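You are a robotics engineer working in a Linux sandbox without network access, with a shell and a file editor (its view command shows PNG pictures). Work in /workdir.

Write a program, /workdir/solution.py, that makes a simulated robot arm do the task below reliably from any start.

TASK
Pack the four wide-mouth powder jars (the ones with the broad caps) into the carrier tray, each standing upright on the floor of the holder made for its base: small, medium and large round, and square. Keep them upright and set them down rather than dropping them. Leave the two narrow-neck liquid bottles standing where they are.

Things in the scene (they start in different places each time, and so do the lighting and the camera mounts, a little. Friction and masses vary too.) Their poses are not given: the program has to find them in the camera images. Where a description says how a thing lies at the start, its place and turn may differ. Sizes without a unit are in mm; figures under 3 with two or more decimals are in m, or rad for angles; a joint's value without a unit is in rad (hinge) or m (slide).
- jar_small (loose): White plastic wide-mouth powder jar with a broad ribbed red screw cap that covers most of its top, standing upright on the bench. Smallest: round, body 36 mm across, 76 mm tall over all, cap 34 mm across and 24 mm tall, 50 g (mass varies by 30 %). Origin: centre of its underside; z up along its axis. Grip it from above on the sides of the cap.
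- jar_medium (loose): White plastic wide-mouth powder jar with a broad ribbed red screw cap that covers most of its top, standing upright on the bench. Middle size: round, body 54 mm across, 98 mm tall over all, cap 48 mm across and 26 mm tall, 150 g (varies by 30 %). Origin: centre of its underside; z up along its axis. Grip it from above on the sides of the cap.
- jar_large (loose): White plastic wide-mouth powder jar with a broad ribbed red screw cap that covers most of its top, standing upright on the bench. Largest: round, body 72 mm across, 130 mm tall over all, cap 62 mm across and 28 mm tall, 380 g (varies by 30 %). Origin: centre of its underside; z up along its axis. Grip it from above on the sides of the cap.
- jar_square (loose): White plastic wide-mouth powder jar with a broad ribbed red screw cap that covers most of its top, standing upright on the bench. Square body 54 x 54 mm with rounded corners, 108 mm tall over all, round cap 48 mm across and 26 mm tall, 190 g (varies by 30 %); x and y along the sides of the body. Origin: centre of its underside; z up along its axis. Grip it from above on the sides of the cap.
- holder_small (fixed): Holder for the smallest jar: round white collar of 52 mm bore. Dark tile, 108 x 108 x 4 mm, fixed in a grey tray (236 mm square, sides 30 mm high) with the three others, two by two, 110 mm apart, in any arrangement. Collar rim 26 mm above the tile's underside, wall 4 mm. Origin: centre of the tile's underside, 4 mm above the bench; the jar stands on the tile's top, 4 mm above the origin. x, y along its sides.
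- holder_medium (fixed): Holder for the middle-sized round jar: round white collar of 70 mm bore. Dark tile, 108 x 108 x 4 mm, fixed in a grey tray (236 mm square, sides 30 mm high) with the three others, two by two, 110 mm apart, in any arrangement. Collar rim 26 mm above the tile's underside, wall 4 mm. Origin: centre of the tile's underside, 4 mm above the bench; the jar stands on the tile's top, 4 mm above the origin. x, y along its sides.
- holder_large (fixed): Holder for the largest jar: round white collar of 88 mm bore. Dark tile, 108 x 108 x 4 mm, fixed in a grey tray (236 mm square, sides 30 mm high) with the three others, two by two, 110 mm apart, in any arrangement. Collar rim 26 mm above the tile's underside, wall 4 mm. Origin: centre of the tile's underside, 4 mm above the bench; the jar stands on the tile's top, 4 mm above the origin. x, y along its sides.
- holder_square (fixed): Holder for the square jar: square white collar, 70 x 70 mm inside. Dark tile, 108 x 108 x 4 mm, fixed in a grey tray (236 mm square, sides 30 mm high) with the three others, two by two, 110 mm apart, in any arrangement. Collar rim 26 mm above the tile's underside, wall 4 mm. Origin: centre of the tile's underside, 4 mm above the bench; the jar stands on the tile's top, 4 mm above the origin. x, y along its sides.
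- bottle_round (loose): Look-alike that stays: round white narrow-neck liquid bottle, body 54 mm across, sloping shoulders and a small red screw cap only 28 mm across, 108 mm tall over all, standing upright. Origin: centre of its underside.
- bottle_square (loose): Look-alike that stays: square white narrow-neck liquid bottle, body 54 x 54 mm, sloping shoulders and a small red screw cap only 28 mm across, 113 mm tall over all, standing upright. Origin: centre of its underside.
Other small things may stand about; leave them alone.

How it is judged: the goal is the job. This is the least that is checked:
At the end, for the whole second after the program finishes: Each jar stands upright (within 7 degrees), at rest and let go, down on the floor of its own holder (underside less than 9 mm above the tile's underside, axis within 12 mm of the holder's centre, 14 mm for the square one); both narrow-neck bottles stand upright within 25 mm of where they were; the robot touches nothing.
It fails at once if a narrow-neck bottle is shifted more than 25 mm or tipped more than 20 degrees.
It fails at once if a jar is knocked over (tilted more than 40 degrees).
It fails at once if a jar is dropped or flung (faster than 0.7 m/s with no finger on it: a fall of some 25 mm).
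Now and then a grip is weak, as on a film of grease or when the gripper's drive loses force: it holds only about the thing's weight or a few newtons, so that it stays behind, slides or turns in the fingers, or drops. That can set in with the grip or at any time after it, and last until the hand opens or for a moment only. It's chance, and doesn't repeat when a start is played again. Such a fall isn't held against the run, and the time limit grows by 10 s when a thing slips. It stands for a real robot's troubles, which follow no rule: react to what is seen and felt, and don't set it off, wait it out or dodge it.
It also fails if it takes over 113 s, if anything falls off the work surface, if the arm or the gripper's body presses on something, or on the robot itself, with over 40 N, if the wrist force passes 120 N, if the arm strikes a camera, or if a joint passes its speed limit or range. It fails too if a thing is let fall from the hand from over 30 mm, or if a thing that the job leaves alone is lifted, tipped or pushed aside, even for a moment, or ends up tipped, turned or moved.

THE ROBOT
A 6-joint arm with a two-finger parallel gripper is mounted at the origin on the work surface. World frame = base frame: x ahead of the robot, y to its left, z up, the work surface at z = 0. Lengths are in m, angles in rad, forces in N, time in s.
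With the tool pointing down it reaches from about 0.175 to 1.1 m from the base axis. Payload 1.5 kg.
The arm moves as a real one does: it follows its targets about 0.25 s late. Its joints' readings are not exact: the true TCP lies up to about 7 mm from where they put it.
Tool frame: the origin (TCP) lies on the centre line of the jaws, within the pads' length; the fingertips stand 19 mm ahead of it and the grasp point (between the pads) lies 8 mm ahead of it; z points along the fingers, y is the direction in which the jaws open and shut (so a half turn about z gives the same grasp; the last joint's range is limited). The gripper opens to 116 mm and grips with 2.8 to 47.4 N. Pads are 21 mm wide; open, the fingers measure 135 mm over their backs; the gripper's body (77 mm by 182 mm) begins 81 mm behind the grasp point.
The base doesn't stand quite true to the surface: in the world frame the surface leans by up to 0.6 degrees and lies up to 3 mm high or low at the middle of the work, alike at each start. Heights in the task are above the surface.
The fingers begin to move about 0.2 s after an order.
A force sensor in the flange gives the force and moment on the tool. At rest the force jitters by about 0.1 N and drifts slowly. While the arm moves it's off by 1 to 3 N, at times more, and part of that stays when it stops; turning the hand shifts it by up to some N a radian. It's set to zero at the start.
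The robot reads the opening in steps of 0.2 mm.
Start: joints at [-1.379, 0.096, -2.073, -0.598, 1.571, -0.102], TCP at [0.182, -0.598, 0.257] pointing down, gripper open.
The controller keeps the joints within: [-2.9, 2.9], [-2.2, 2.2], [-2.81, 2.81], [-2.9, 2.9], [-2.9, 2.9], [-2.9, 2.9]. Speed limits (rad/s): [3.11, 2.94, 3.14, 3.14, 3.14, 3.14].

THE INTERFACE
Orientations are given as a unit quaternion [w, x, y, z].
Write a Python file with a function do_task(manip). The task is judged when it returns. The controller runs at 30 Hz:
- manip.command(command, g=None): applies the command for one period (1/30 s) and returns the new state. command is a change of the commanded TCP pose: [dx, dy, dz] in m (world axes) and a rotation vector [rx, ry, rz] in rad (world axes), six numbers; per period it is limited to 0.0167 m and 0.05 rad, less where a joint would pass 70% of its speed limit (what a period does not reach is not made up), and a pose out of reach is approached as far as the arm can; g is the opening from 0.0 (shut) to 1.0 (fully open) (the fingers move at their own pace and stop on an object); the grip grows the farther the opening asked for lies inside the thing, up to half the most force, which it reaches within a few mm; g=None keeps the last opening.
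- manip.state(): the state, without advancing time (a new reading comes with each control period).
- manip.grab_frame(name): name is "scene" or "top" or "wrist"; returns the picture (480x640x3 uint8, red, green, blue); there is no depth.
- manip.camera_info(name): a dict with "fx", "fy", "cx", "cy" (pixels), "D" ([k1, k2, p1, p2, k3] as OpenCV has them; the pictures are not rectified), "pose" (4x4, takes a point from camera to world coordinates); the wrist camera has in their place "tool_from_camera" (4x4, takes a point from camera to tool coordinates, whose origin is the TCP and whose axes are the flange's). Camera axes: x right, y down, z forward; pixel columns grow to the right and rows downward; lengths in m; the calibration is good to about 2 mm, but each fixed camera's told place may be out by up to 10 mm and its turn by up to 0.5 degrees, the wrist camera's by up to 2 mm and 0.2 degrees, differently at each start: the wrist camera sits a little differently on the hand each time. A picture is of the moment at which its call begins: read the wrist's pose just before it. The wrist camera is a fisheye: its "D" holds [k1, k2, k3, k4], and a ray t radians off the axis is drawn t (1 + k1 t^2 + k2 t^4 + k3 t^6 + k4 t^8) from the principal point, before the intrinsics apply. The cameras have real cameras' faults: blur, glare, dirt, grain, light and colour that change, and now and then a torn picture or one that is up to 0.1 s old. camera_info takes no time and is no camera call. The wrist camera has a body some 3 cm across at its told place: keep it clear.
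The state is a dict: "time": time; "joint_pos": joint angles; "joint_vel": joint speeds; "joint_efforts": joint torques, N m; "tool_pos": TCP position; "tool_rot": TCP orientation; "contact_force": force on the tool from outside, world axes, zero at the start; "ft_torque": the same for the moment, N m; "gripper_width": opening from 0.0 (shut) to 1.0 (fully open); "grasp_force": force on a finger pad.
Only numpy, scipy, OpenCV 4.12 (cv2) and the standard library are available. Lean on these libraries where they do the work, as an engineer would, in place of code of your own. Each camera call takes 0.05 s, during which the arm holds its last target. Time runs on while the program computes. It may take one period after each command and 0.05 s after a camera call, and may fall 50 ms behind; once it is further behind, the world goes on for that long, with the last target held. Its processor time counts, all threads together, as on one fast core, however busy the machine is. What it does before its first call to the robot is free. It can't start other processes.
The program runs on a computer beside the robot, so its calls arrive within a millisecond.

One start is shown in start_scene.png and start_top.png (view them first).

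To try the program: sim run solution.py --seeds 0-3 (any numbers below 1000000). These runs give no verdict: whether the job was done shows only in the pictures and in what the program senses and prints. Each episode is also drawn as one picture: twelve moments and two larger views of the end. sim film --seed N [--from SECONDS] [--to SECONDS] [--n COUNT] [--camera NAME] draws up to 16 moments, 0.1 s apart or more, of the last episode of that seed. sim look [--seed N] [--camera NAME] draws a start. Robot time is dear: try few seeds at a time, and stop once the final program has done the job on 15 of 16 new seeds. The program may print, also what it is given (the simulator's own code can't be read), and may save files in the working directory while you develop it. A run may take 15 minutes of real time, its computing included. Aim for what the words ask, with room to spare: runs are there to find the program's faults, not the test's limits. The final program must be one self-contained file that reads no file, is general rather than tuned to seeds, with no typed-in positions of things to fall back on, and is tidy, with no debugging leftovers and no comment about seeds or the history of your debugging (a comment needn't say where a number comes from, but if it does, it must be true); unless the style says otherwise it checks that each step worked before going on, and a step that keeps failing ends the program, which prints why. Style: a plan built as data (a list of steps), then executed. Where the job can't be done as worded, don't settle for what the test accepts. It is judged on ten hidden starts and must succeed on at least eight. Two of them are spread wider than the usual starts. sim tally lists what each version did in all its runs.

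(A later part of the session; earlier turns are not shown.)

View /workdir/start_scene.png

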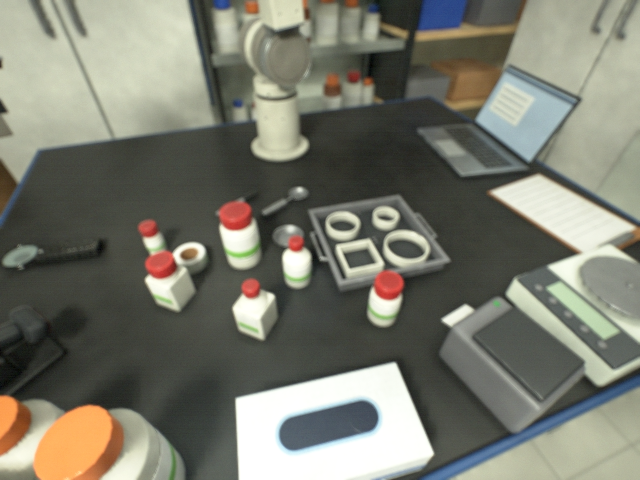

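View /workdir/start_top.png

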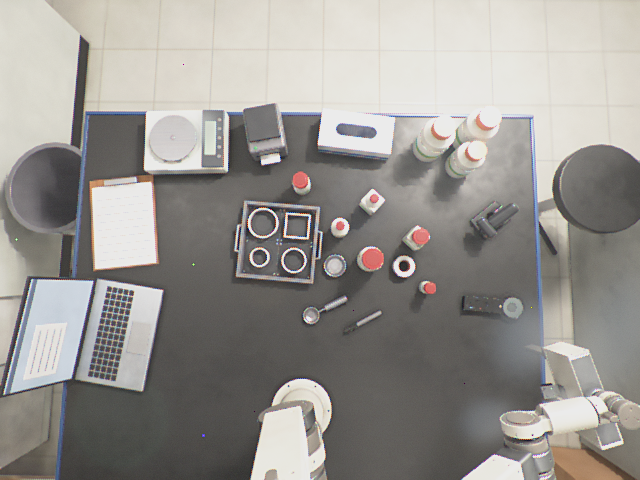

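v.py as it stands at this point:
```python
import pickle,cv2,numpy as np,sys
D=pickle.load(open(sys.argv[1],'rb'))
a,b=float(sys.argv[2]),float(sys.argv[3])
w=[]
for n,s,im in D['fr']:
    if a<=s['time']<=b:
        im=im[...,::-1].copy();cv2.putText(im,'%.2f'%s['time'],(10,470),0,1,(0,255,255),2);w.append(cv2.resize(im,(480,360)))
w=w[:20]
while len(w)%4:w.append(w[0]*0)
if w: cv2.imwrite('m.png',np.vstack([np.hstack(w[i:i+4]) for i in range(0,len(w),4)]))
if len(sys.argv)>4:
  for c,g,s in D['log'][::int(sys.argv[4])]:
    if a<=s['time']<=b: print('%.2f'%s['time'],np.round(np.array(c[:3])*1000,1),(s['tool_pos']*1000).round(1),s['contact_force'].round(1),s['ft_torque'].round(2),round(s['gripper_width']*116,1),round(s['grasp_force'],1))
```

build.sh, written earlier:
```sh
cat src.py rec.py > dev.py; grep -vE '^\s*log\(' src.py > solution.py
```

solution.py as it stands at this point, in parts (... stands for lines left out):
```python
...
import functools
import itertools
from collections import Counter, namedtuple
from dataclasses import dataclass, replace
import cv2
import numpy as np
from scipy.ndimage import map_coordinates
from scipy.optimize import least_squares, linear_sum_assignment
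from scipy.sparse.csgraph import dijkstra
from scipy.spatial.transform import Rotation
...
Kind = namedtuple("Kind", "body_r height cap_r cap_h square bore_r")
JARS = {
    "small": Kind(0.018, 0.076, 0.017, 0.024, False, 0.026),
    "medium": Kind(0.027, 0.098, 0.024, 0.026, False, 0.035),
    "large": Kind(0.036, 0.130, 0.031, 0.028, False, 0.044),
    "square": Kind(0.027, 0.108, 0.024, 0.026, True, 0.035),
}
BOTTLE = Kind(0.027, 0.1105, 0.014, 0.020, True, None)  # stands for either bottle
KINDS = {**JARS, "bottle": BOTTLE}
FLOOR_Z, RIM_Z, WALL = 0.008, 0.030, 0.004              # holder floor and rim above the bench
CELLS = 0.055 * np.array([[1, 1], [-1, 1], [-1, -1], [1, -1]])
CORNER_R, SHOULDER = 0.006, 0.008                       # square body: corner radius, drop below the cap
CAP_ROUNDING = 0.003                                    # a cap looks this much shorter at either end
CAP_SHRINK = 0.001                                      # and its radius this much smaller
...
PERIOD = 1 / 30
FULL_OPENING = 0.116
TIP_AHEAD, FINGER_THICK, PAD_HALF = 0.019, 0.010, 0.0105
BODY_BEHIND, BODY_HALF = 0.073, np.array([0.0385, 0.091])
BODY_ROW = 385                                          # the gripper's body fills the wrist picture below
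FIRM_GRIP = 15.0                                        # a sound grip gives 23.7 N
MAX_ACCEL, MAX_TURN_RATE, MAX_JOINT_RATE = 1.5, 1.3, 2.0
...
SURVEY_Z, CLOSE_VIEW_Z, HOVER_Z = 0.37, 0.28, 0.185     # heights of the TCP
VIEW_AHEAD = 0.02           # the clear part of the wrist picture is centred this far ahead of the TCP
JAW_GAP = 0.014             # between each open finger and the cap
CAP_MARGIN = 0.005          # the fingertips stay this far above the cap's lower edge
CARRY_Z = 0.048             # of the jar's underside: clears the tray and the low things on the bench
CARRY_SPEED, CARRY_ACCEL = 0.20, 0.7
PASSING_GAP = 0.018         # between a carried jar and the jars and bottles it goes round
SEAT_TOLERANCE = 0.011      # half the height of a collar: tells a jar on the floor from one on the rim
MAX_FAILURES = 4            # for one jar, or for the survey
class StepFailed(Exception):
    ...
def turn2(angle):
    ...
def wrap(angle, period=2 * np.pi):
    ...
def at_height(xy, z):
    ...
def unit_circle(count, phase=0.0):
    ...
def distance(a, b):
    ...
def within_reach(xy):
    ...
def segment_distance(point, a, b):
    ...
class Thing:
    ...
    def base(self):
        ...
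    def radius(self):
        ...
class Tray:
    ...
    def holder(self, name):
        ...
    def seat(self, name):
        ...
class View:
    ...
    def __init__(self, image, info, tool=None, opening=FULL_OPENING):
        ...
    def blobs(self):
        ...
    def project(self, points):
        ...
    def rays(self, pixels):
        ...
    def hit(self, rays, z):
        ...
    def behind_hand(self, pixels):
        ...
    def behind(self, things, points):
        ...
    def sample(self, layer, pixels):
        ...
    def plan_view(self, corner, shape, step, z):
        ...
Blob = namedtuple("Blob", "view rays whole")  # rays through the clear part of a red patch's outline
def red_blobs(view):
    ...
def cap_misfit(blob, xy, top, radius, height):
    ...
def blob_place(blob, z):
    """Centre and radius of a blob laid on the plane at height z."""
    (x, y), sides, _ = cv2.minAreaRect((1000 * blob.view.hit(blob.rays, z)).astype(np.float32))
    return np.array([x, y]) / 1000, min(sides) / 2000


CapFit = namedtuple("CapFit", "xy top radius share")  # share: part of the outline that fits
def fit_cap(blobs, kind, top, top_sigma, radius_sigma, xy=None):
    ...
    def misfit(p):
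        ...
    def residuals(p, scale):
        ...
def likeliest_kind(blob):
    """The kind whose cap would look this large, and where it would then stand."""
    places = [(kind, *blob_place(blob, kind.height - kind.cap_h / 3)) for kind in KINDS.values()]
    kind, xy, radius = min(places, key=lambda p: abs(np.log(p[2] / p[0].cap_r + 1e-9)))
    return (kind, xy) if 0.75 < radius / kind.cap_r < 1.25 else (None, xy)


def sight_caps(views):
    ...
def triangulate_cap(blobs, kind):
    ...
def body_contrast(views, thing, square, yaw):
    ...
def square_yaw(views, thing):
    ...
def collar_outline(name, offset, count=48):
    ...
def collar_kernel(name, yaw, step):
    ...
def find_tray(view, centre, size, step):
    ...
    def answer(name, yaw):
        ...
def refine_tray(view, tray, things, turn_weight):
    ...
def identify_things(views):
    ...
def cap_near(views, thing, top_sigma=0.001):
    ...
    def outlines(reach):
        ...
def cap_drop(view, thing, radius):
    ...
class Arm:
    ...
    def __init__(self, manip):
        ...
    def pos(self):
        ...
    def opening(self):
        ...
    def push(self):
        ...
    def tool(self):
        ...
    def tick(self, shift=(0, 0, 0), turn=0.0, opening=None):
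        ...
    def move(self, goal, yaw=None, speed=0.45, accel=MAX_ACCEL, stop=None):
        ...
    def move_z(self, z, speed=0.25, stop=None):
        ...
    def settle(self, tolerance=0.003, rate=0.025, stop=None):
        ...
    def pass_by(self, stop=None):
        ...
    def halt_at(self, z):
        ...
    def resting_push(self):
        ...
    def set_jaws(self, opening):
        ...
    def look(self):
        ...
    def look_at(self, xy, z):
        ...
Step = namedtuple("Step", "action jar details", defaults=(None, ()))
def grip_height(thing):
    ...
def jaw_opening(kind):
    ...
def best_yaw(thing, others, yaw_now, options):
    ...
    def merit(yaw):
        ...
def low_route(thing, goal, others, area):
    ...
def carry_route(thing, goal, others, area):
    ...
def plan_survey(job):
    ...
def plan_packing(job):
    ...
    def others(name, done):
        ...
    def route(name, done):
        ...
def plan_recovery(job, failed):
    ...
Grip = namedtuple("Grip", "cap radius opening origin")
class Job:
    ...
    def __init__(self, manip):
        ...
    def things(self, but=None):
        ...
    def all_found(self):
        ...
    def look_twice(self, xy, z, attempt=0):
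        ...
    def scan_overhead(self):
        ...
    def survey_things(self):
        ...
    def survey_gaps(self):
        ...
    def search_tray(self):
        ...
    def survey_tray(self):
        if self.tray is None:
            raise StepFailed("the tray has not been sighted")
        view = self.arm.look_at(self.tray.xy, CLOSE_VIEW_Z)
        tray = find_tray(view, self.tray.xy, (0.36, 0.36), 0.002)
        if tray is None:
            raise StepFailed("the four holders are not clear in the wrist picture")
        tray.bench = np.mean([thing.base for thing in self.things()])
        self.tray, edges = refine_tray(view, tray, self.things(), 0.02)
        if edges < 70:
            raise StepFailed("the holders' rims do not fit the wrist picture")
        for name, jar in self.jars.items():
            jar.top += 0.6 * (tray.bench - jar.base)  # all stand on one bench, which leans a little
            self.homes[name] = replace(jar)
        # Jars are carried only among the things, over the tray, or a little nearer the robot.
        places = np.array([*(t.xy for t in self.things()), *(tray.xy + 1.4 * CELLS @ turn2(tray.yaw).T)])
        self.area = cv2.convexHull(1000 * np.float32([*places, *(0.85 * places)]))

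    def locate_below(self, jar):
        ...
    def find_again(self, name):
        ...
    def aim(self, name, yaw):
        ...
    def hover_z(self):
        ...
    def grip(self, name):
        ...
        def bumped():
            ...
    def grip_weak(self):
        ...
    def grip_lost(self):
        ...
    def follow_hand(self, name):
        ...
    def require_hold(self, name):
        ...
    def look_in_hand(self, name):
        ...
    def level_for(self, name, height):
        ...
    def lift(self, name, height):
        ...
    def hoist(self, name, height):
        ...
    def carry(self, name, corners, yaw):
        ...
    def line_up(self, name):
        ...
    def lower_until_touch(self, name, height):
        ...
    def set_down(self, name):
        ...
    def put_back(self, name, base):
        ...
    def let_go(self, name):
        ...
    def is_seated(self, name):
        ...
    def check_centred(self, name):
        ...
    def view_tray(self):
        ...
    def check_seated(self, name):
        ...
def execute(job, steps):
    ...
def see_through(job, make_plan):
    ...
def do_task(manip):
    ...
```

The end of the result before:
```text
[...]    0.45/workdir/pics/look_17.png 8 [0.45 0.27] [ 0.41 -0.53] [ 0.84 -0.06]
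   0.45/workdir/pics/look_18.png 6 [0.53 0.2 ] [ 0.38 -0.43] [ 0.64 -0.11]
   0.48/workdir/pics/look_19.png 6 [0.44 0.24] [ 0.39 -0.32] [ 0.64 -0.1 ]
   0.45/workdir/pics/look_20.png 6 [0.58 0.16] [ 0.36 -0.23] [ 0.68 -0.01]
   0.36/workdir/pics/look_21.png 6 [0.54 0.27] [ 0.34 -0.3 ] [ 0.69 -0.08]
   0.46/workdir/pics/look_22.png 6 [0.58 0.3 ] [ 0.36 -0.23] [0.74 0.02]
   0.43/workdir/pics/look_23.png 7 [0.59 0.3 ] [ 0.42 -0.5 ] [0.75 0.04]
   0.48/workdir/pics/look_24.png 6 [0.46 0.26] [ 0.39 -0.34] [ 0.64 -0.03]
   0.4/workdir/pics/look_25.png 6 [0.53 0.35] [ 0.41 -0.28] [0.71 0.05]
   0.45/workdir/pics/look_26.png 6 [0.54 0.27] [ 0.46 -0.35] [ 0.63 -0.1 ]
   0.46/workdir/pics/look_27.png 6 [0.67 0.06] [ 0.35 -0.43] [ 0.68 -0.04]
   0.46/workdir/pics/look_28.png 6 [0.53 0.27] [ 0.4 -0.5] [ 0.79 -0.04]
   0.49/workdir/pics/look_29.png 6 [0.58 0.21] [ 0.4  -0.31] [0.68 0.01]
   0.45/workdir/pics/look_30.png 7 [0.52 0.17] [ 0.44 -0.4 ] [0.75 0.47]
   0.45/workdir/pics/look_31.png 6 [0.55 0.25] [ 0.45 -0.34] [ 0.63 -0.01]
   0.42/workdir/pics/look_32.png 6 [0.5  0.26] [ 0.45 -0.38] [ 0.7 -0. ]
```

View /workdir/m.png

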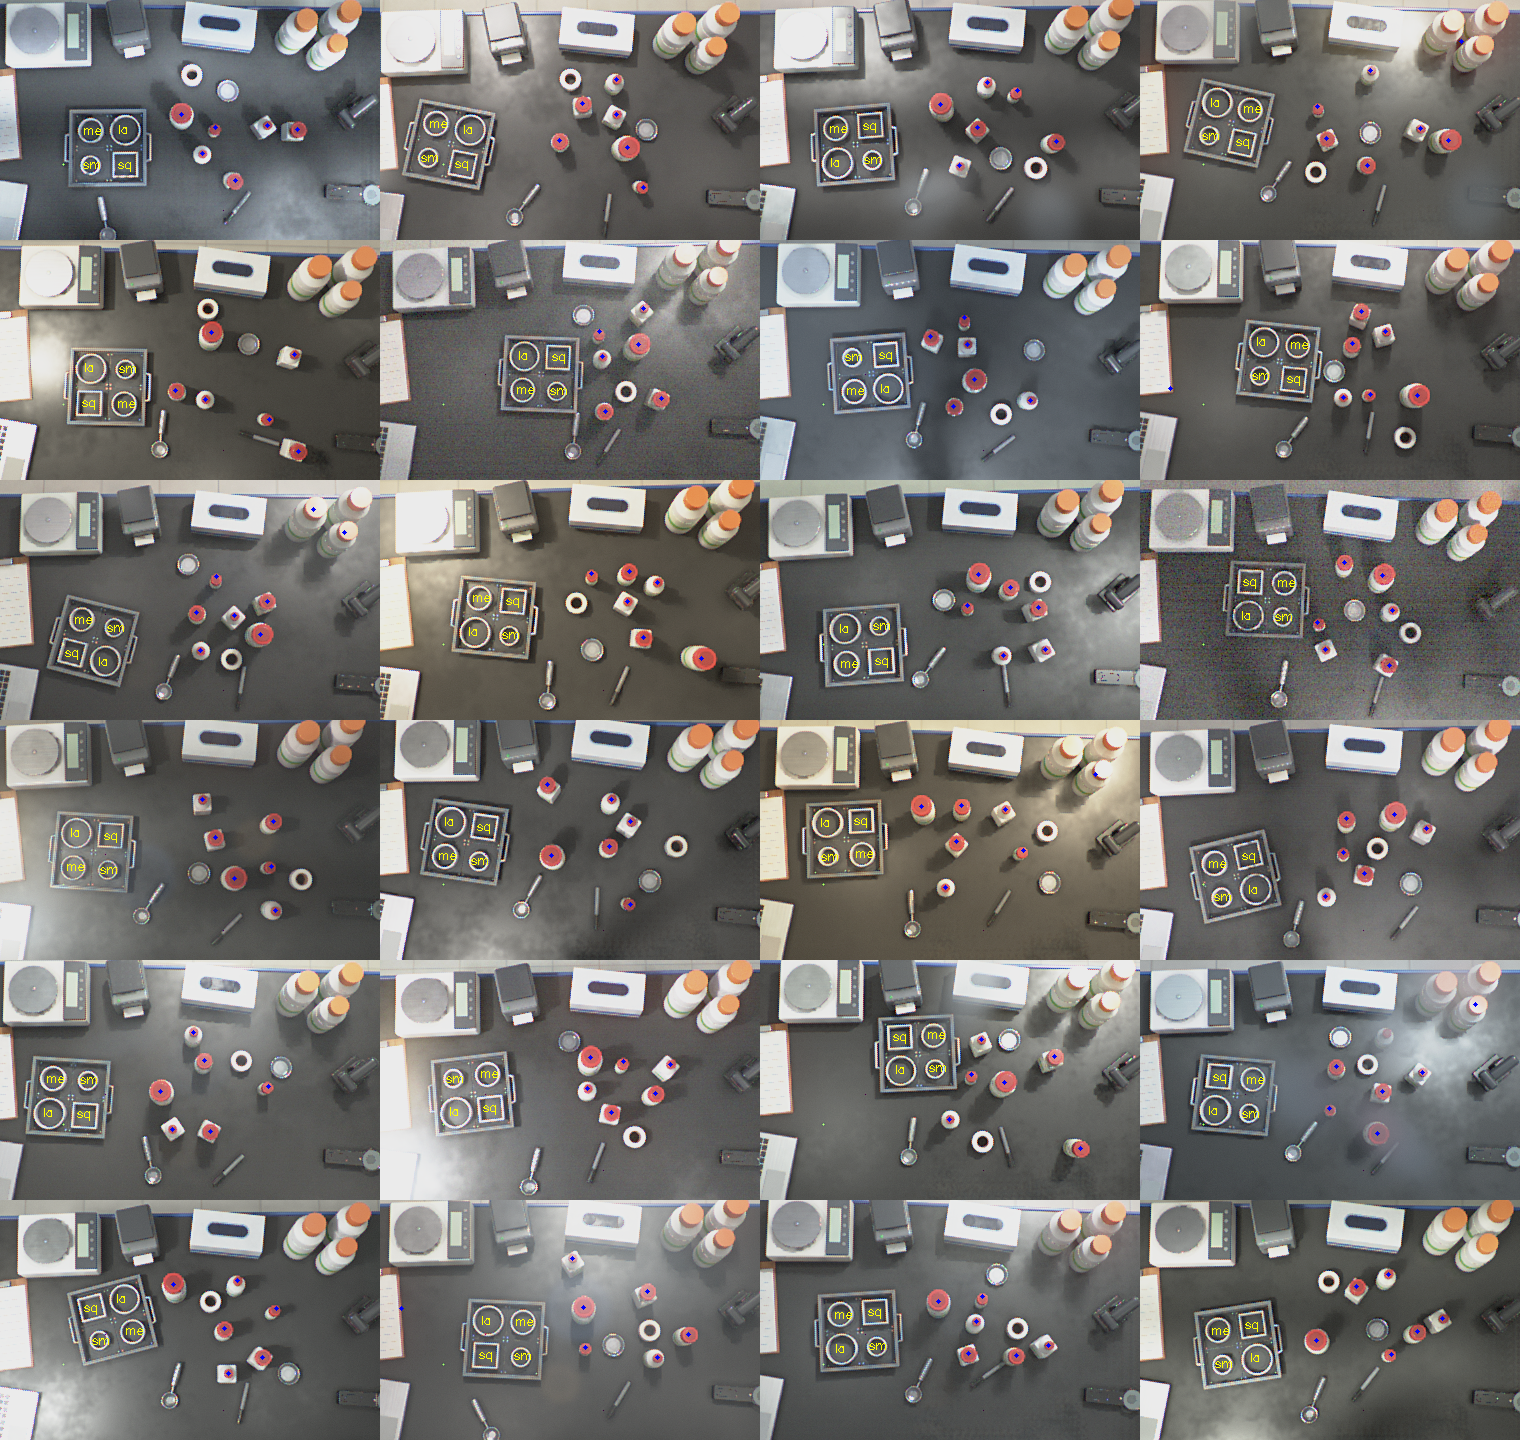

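```bash
cd /workdir; python3 - <<'E'
s=open('src.py').read()
def rep(x,y):
    global s
    assert s.count(x)==1,(s.count(x),x)
    s=s.replace(x,y)
rep('''"""Centre and radius of a blob laid on the plane at height z."""''','''"""Centre, half width and half length of a blob laid on the plane at height z."""''')
rep("min(sides) / 2000","min(sides) / 2000, max(sides) / 2000")
rep("kind, xy, radius = min(places","kind, xy, radius, length = min(places")
rep("if 0.75 < radius / kind.cap_r < 1.25 else","if 0.75 < radius / kind.cap_r < 1.25 and length < 2 * radius else")
rep("1.4 * CELLS","1.2 * CELLS")
open('src.py','w').write(s)
E
sh build.sh; cat > show.sh <<'E'
grep -E "^seed .*(ran|fail|end)|peaks|failed|Giving|All four|saved|Error|line [0-9]" $1 | cut -c1-200
python3 - $1 <<'P'
import sys,re,numpy as np
t=open(sys.argv[1]).read()
f=lambda p:np.array([[float(x) for x in (m if isinstance(m,tuple) else (m,))] for m in re.findall(p,t)])
N=r'\s*(-?[\d.e-]+)\s*'
for n,p in dict(sectors='sectors'+N,drop='drop'+N+' '+N,lead='lead'+N+' '+N,seat=r'seat \w+ \['+N+' '+N+r'\]'+N,tray=r'tray \['+N+' '+N+r'\]'+N,touch='touch '+N+' '+N).items():
    a=f(p)
    if len(a): print(n,len(a),'min',a.min(0).round(4),'max',a.max(0).round(4))
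print('leads',np.sort(f('lead'+N)[:,0]).round())
P
E
for s in 6-7 24-25 38-39; do sim run dev.py --seeds $s; done > o2.txt; sh show.sh o2.txt
```

```text
seed 6: ran (65.11 s, 0.68 s of it while the program computed)
  peaks (forces smoothed over 0.04 s; joint_speed as a share of its limit): {'wrist_N': 15.22, 'joint_speed': 0.38}
    All four jars stand in their holders.
    saved d/r_35359.pkl t 63.7083
seed 7: ran (62.8 s, 0.8 s of it while the program computed)
  peaks (forces smoothed over 0.04 s; joint_speed as a share of its limit): {'wrist_N': 18.79, 'joint_speed': 0.35}
    All four jars stand in their holders.
    saved d/r_6069.pkl t 61.3917
seed 24: ran (73.52 s, 1.0 s of it while the program computed)
  peaks (forces smoothed over 0.04 s; joint_speed as a share of its limit): {'wrist_N': 13.43, 'joint_speed': 0.51}
    All four jars stand in their holders.
    saved d/r_450.pkl t 72.0667
seed 25: ran (94.39 s, 0.89 s of it while the program computed)
  peaks (forces smoothed over 0.04 s; joint_speed as a share of its limit): {'wrist_N': 14.12, 'joint_speed': 0.35}
    24.5 s: lift (small) failed: the jar slides in the fingers
    35.4 s: lift (small) failed: the jar slides in the fingers
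    46.4 s: lift (small) failed: the jar slides in the fingers
    All four jars stand in their holders.
    saved d/r_67634.pkl t 92.975
seed 38: ran (68.13 s, 0.67 s of it while the program computed)
  peaks (forces smoothed over 0.04 s; joint_speed as a share of its limit): {'wrist_N': 12.27, 'joint_speed': 0.48}
    All four jars stand in their holders.
    saved d/r_22976.pkl t 66.7333
seed 39: ran (62.69 s, 0.66 s of it while the program computed)
  peaks (forces smoothed over 0.04 s; joint_speed as a share of its limit): {'wrist_N': 14.77, 'joint_speed': 0.39}
    All four jars stand in their holders.
    saved d/r_7071.pkl t 61.2833
sectors 103 min [7.] max [16.]
drop 78 min [-3.00000e-03  1.10445e+01] max [6.00000e-03 3.80363e+01]
lead 16 min [-14.9829   0.0962] max [22.6052  0.1123]
seat 51 min [-0.0029 -0.1417 -0.0097] max [0.172  0.0022 0.0045]
tray 24 min [-2.2e-03 -1.2e-03  5.0e+01] max [2.10e-03 3.20e-03 1.46e+02]
touch 27 min [-0.006   3.2302] max [1.60000e-03 1.04131e+01]
leads [-15. -13. -13. -11.  -9.  -8.  -6.  15.  15.  17.  20.  20.  21.  22.
  23.  23.]
```

```bash
cd /workdir; grep -E "^seed.*ran|drop|sectors ([0-9]|1[01]) |seat .*-0.00[6-9]$" o2.txt | cut -c1-170; sed -n '/^seed 25: ran/,/saved/p' o2.txt | sed -n '/aim small/,$p' | head -70 | cut -c1-200; python3 v.py d/r_67634.pkl 20 58
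```

View /workdir/m.png

```text
seed 6: ran (65.11 s, 0.68 s of it while the program computed)
    drop -1.214306433183765e-17 30.617200349563323
    drop -0.0010000000000000113 27.446638685212793
    drop -0.0010000000000000113 20.534844291654178
    sectors 9 CapFit(xy=array([ 0.5576, -0.0012]), top=0.08035481922557801, radius=0.016380492957095642, share=1.0)
    drop 0.002999999999999987 11.77361331848524
    drop 0.0039999999999999845 13.77864917061716
    drop 0.000999999999999987 13.740790992020939
    drop -1.214306433183765e-17 30.636106604901784
    drop -1.214306433183765e-17 29.800978388466635
    drop -0.0010000000000000113 35.37281402217236
    drop -1.214306433183765e-17 27.423218484675434
    drop -1.214306433183765e-17 23.738302553303697
    drop -0.0010000000000000113 21.223700945517535
seed 7: ran (62.8 s, 0.8 s of it while the program computed)
    sectors 11 CapFit(xy=array([ 0.4689, -0.1305]), top=0.10038239516318541, radius=0.023233017534964904, share=1.0)
    drop -1.214306433183765e-17 34.3087769930658
    drop -1.214306433183765e-17 27.928458328634616
    drop -1.214306433183765e-17 29.926371792907663
    drop -1.214306433183765e-17 38.036262075410384
    drop -1.214306433183765e-17 23.340500303804475
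    drop -1.214306433183765e-17 37.626290417071296
    sectors 10 CapFit(xy=array([ 0.664 , -0.0507]), top=0.07862455611401352, radius=0.01651714331938099, share=1.0)
    drop -1.214306433183765e-17 29.285148086302037
    drop -1.214306433183765e-17 29.05708572698369
    drop -0.0010000000000000113 26.55796450993914
    drop -1.214306433183765e-17 35.20890246273554
    drop 0.000999999999999987 33.39221588378887
    drop -1.214306433183765e-17 32.715160059489904
seed 24: ran (73.52 s, 1.0 s of it while the program computed)
    sectors 7 CapFit(xy=array([ 0.3034, -0.3559]), top=0.10647606464791581, radius=0.022753014584617117, share=0.32786885245901637)
    sectors 9 CapFit(xy=array([ 0.3049, -0.3565]), top=0.10644942688809333, radius=0.022278828438050756, share=0.4857142857142857)
    drop 0.002999999999999987 11.04447872609223
    drop 0.0039999999999999845 27.113233623994716
    drop -1.214306433183765e-17 28.1397338606813
    sectors 9 CapFit(xy=array([0.475 , 0.0056]), top=0.0971972634811525, radius=0.023314827551549216, share=1.0)
    drop 0.000999999999999987 20.744675080504443
    drop 0.000999999999999987 20.545517933951462
    drop 0.000999999999999987 20.465613792178875
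    drop -1.214306433183765e-17 31.23757001368514
    drop 0.000999999999999987 33.352688773041045
    drop -0.0010000000000000113 33.14704477800635
    sectors 8 CapFit(xy=array([ 0.3961, -0.2683]), top=0.07643597256850315, radius=0.01623827982771246, share=1.0)
    drop 0.001999999999999986 21.329820146539234
    drop 0.000999999999999987 21.738637229653612
    drop -1.214306433183765e-17 26.545546862766116
seed 25: ran (94.39 s, 0.89 s of it while the program computed)
    sectors 11 CapFit(xy=array([ 0.3891, -0.1582]), top=0.1001464433969191, radius=0.022963053849427813, share=0.972972972972973)
    drop -1.214306433183765e-17 31.960327142877397
    drop 0.000999999999999987 30.0494314523098
    drop -1.214306433183765e-17 27.51521342627014
    sectors 9 CapFit(xy=array([ 0.6294, -0.1515]), top=0.07875448806764544, radius=0.015979366211889123, share=0.7619047619047619)
    drop 0.005999999999999983 23.270997257469638
    drop -0.0010000000000000113 24.14473829314216
    sectors 9 CapFit(xy=array([ 0.6296, -0.1523]), top=0.07846517476318028, radius=0.0159758626825032, share=0.7674418604651163)
    drop 0.004999999999999982 22.985877144977344
    drop -1.214306433183765e-17 22.94701143088468
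    sectors 9 CapFit(xy=array([ 0.6297, -0.1525]), top=0.07770032792030578, radius=0.01608532578052424, share=0.75)
    drop 0.004999999999999982 22.82539647404631
    drop -1.214306433183765e-17 21.414026840487438
    sectors 8 CapFit(xy=array([ 0.6302, -0.1523]), top=0.07761653679577438, radius=0.0161255999079694, share=0.7619047619047619)
    drop 0.004999999999999982 19.987199573289644
    drop 0.004999999999999982 16.34329709598703
    drop 0.004999999999999982 21.157430063298502
    drop -1.214306433183765e-17 33.91525772769478
    drop -1.214306433183765e-17 33.158034201668826
    drop -1.214306433183765e-17 33.38328017970811
    sectors 11 CapFit(xy=array([ 0.4212, -0.3274]), top=0.11021193164956873, radius=0.023063853742272468, share=1.0)
    drop -1.214306433183765e-17 33.6459420060255
    drop 0.000999999999999987 26.71100004931322
    drop 0.001999999999999986 24.294203883923423
seed 38: ran (68.13 s, 0.67 s of it while the program computed)
    sectors 11 CapFit(xy=array([ 0.5618, -0.103 ]), top=0.07801526772827524, radius=0.01684889996106574, share=1.0)
    drop 0.000999999999999987 28.627127295819133
    drop 0.000999999999999987 30.984539359487513
    drop -1.214306433183765e-17 25.962484222508373
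    drop 0.000999999999999987 36.603684949684876
    drop 0.000999999999999987 24.880848711652
    drop -0.0010000000000000113 32.32834086237582
    drop 0.000999999999999987 32.37626389853785
    drop 0.000999999999999987 26.46029997799459
    drop -1.214306433183765e-17 30.985656561793704
    drop 0.000999999999999987 31.7843345452145
    drop 0.000999999999999987 26.42662808733363
    drop -1.214306433183765e-17 30.121346320998672
seed 39: ran (62.69 s, 0.66 s of it while the program computed)
    drop -1.214306433183765e-17 34.56343133665705
    drop 0.000999999999999987 29.728868221573904
    drop 0.000999999999999987 30.10417915320637
    sectors 10 CapFit(xy=array([ 0.4762, -0.0653]), top=0.0777598912016834, radius=0.01606151457658324, share=1.0)
    drop -1.214306433183765e-17 30.066523009263527
    drop -0.0010000000000000113 25.913697408286588
    drop -0.0030000000000000096 21.26502718136302
    drop -1.214306433183765e-17 30.318033386683123
    drop 0.000999999999999987 32.843019082437976
    drop -1.214306433183765e-17 27.592170052849063
    sectors 11 CapFit(xy=array([ 0.6066, -0.0816]), top=0.09973953615538723, radius=0.023055822372068654, share=1.0)
    drop -1.214306433183765e-17 35.231842017518964
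    drop 0.000999999999999987 34.431812798128526
    drop -1.214306433183765e-17 29.10758111037702
    >> aim small (0.0,) 19.59
    sectors 16 CapFit(xy=array([ 0.6277, -0.1512]), top=0.07878353634783351, radius=0.016600511300012128, share=1.0)
    >> grip small () 21.24
    sectors 9 CapFit(xy=array([ 0.6294, -0.1515]), top=0.07875448806764544, radius=0.015979366211889123, share=0.7619047619047619)
    >> lift small (0.048,) 23.62
    drop 0.005999999999999983 23.270997257469638
    24.5 s: lift (small) failed: the jar slides in the fingers
    >> put_back small (0.0027499657059720933,) 24.51
    drop -0.0010000000000000113 24.14473829314216
    touch -0.006028320509600005 9.195339852017474
    >> let_go small () 26.88
    >> find_again small () 28.44
    [CapFit(xy=array([ 0.6966, -0.2892]), top=0.11690769922153849, radius=0.012792346784851324, share=0.958041958041958), CapFit(xy=array([ 0.6278, -0.1517]), top=0.07868959436471956, radius=0.0169102
    seat small [ 0.1714 -0.1416] -0.007618021422686874
    >> aim small (0.0,) 30.79
    sectors 16 CapFit(xy=array([ 0.628, -0.152]), top=0.07849361871681843, radius=0.016594898325456027, share=1.0)
    >> grip small () 32.08
    sectors 9 CapFit(xy=array([ 0.6296, -0.1523]), top=0.07846517476318028, radius=0.0159758626825032, share=0.7674418604651163)
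    >> lift small (0.048,) 34.5
    drop 0.004999999999999982 22.985877144977344
    35.4 s: lift (small) failed: the jar slides in the fingers
    >> put_back small (0.0024604072183316977,) 35.38
    drop -1.214306433183765e-17 22.94701143088468
    touch -0.0050249010357767965 8.896782111797902
    >> let_go small () 37.72
    >> find_again small () 39.32
    [CapFit(xy=array([ 0.697 , -0.2903]), top=0.11453209979803343, radius=0.012890090778288336, share=1.0), CapFit(xy=array([ 0.6278, -0.1517]), top=0.07677133599447981, radius=0.01714144679503575, sh
    seat small [ 0.1714 -0.1416] -0.009536279792926622
    >> aim small (0.0,) 41.73
    sectors 16 CapFit(xy=array([ 0.6283, -0.1522]), top=0.07772849927770231, radius=0.016621497520867945, share=1.0)
    >> grip small () 43.13
    sectors 9 CapFit(xy=array([ 0.6297, -0.1525]), top=0.07770032792030578, radius=0.01608532578052424, share=0.75)
    >> lift small (0.048,) 45.55
    drop 0.004999999999999982 22.82539647404631
    46.4 s: lift (small) failed: the jar slides in the fingers
    >> put_back small (0.0016931038702357876,) 46.43
    drop -1.214306433183765e-17 21.414026840487438
    touch -0.005031066193437364 8.98939205416368
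    >> let_go small () 48.8
    >> find_again small () 50.4
    [CapFit(xy=array([ 0.6968, -0.2909]), top=0.11374156090230902, radius=0.012953048652194198, share=0.9349593495934959), CapFit(xy=array([ 0.6283, -0.1518]), top=0.07655861765333752, radius=0.017181
    seat small [ 0.172  -0.1417] -0.009748998134068917
    >> aim small (0.0,) 52.95
    sectors 16 CapFit(xy=array([ 0.6287, -0.1525]), top=0.07764526700198678, radius=0.01665075674903171, share=1.0)
    >> grip small () 54.44
    sectors 8 CapFit(xy=array([ 0.6302, -0.1523]), top=0.07761653679577438, radius=0.0161255999079694, share=0.7619047619047619)
    >> lift small (0.048,) 56.83
    drop 0.004999999999999982 19.987199573289644
    >> carry small (array([[ 0.6313, -0.1126],
           [ 0.599 , -0.0802],
           [ 0.4564, -0.0101]]), 0.0) 57.71
    >> line_up small () 60.33
    drop 0.004999999999999982 16.34329709598703
    tray [-0.0004 -0.0009] 118
    >> set_down small () 60.77
    touch -0.0014716408441924483 7.423105777812578
    drop 0.004999999999999982 21.157430063298502
    >> let_go small () 62.67
    >> check_centred small () 64.29
    sectors 16 CapFit(xy=array([ 0.4579, -0.0114]), top=0.08633089828737818, radius=0.01640466603247351, share=1.0)
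    seat small [ 0.0015 -0.0013] 0.0
    >> aim large (-0.3490658503988659,) 64.62
    sectors 16 CapFit(xy=array([ 0.5858, -0.2683]), top=0.13212679963120158, radius=0.02993997453577715, share=1.0)
    >> grip large () 66.28
    sectors 13 CapFit(xy=array([ 0.5865, -0.2688]), top=0.1321352872702822, radius=0.029824183899519092, share=1.0)
    >> lift large (0.048,) 68.46
    drop -1.214306433183765e-17 33.91525772769478
    >> carry large (array([[ 0.6064, -0.2463],
           [ 0.647 , -0.2   ],
           [ 0.658 , -0.1568],
```

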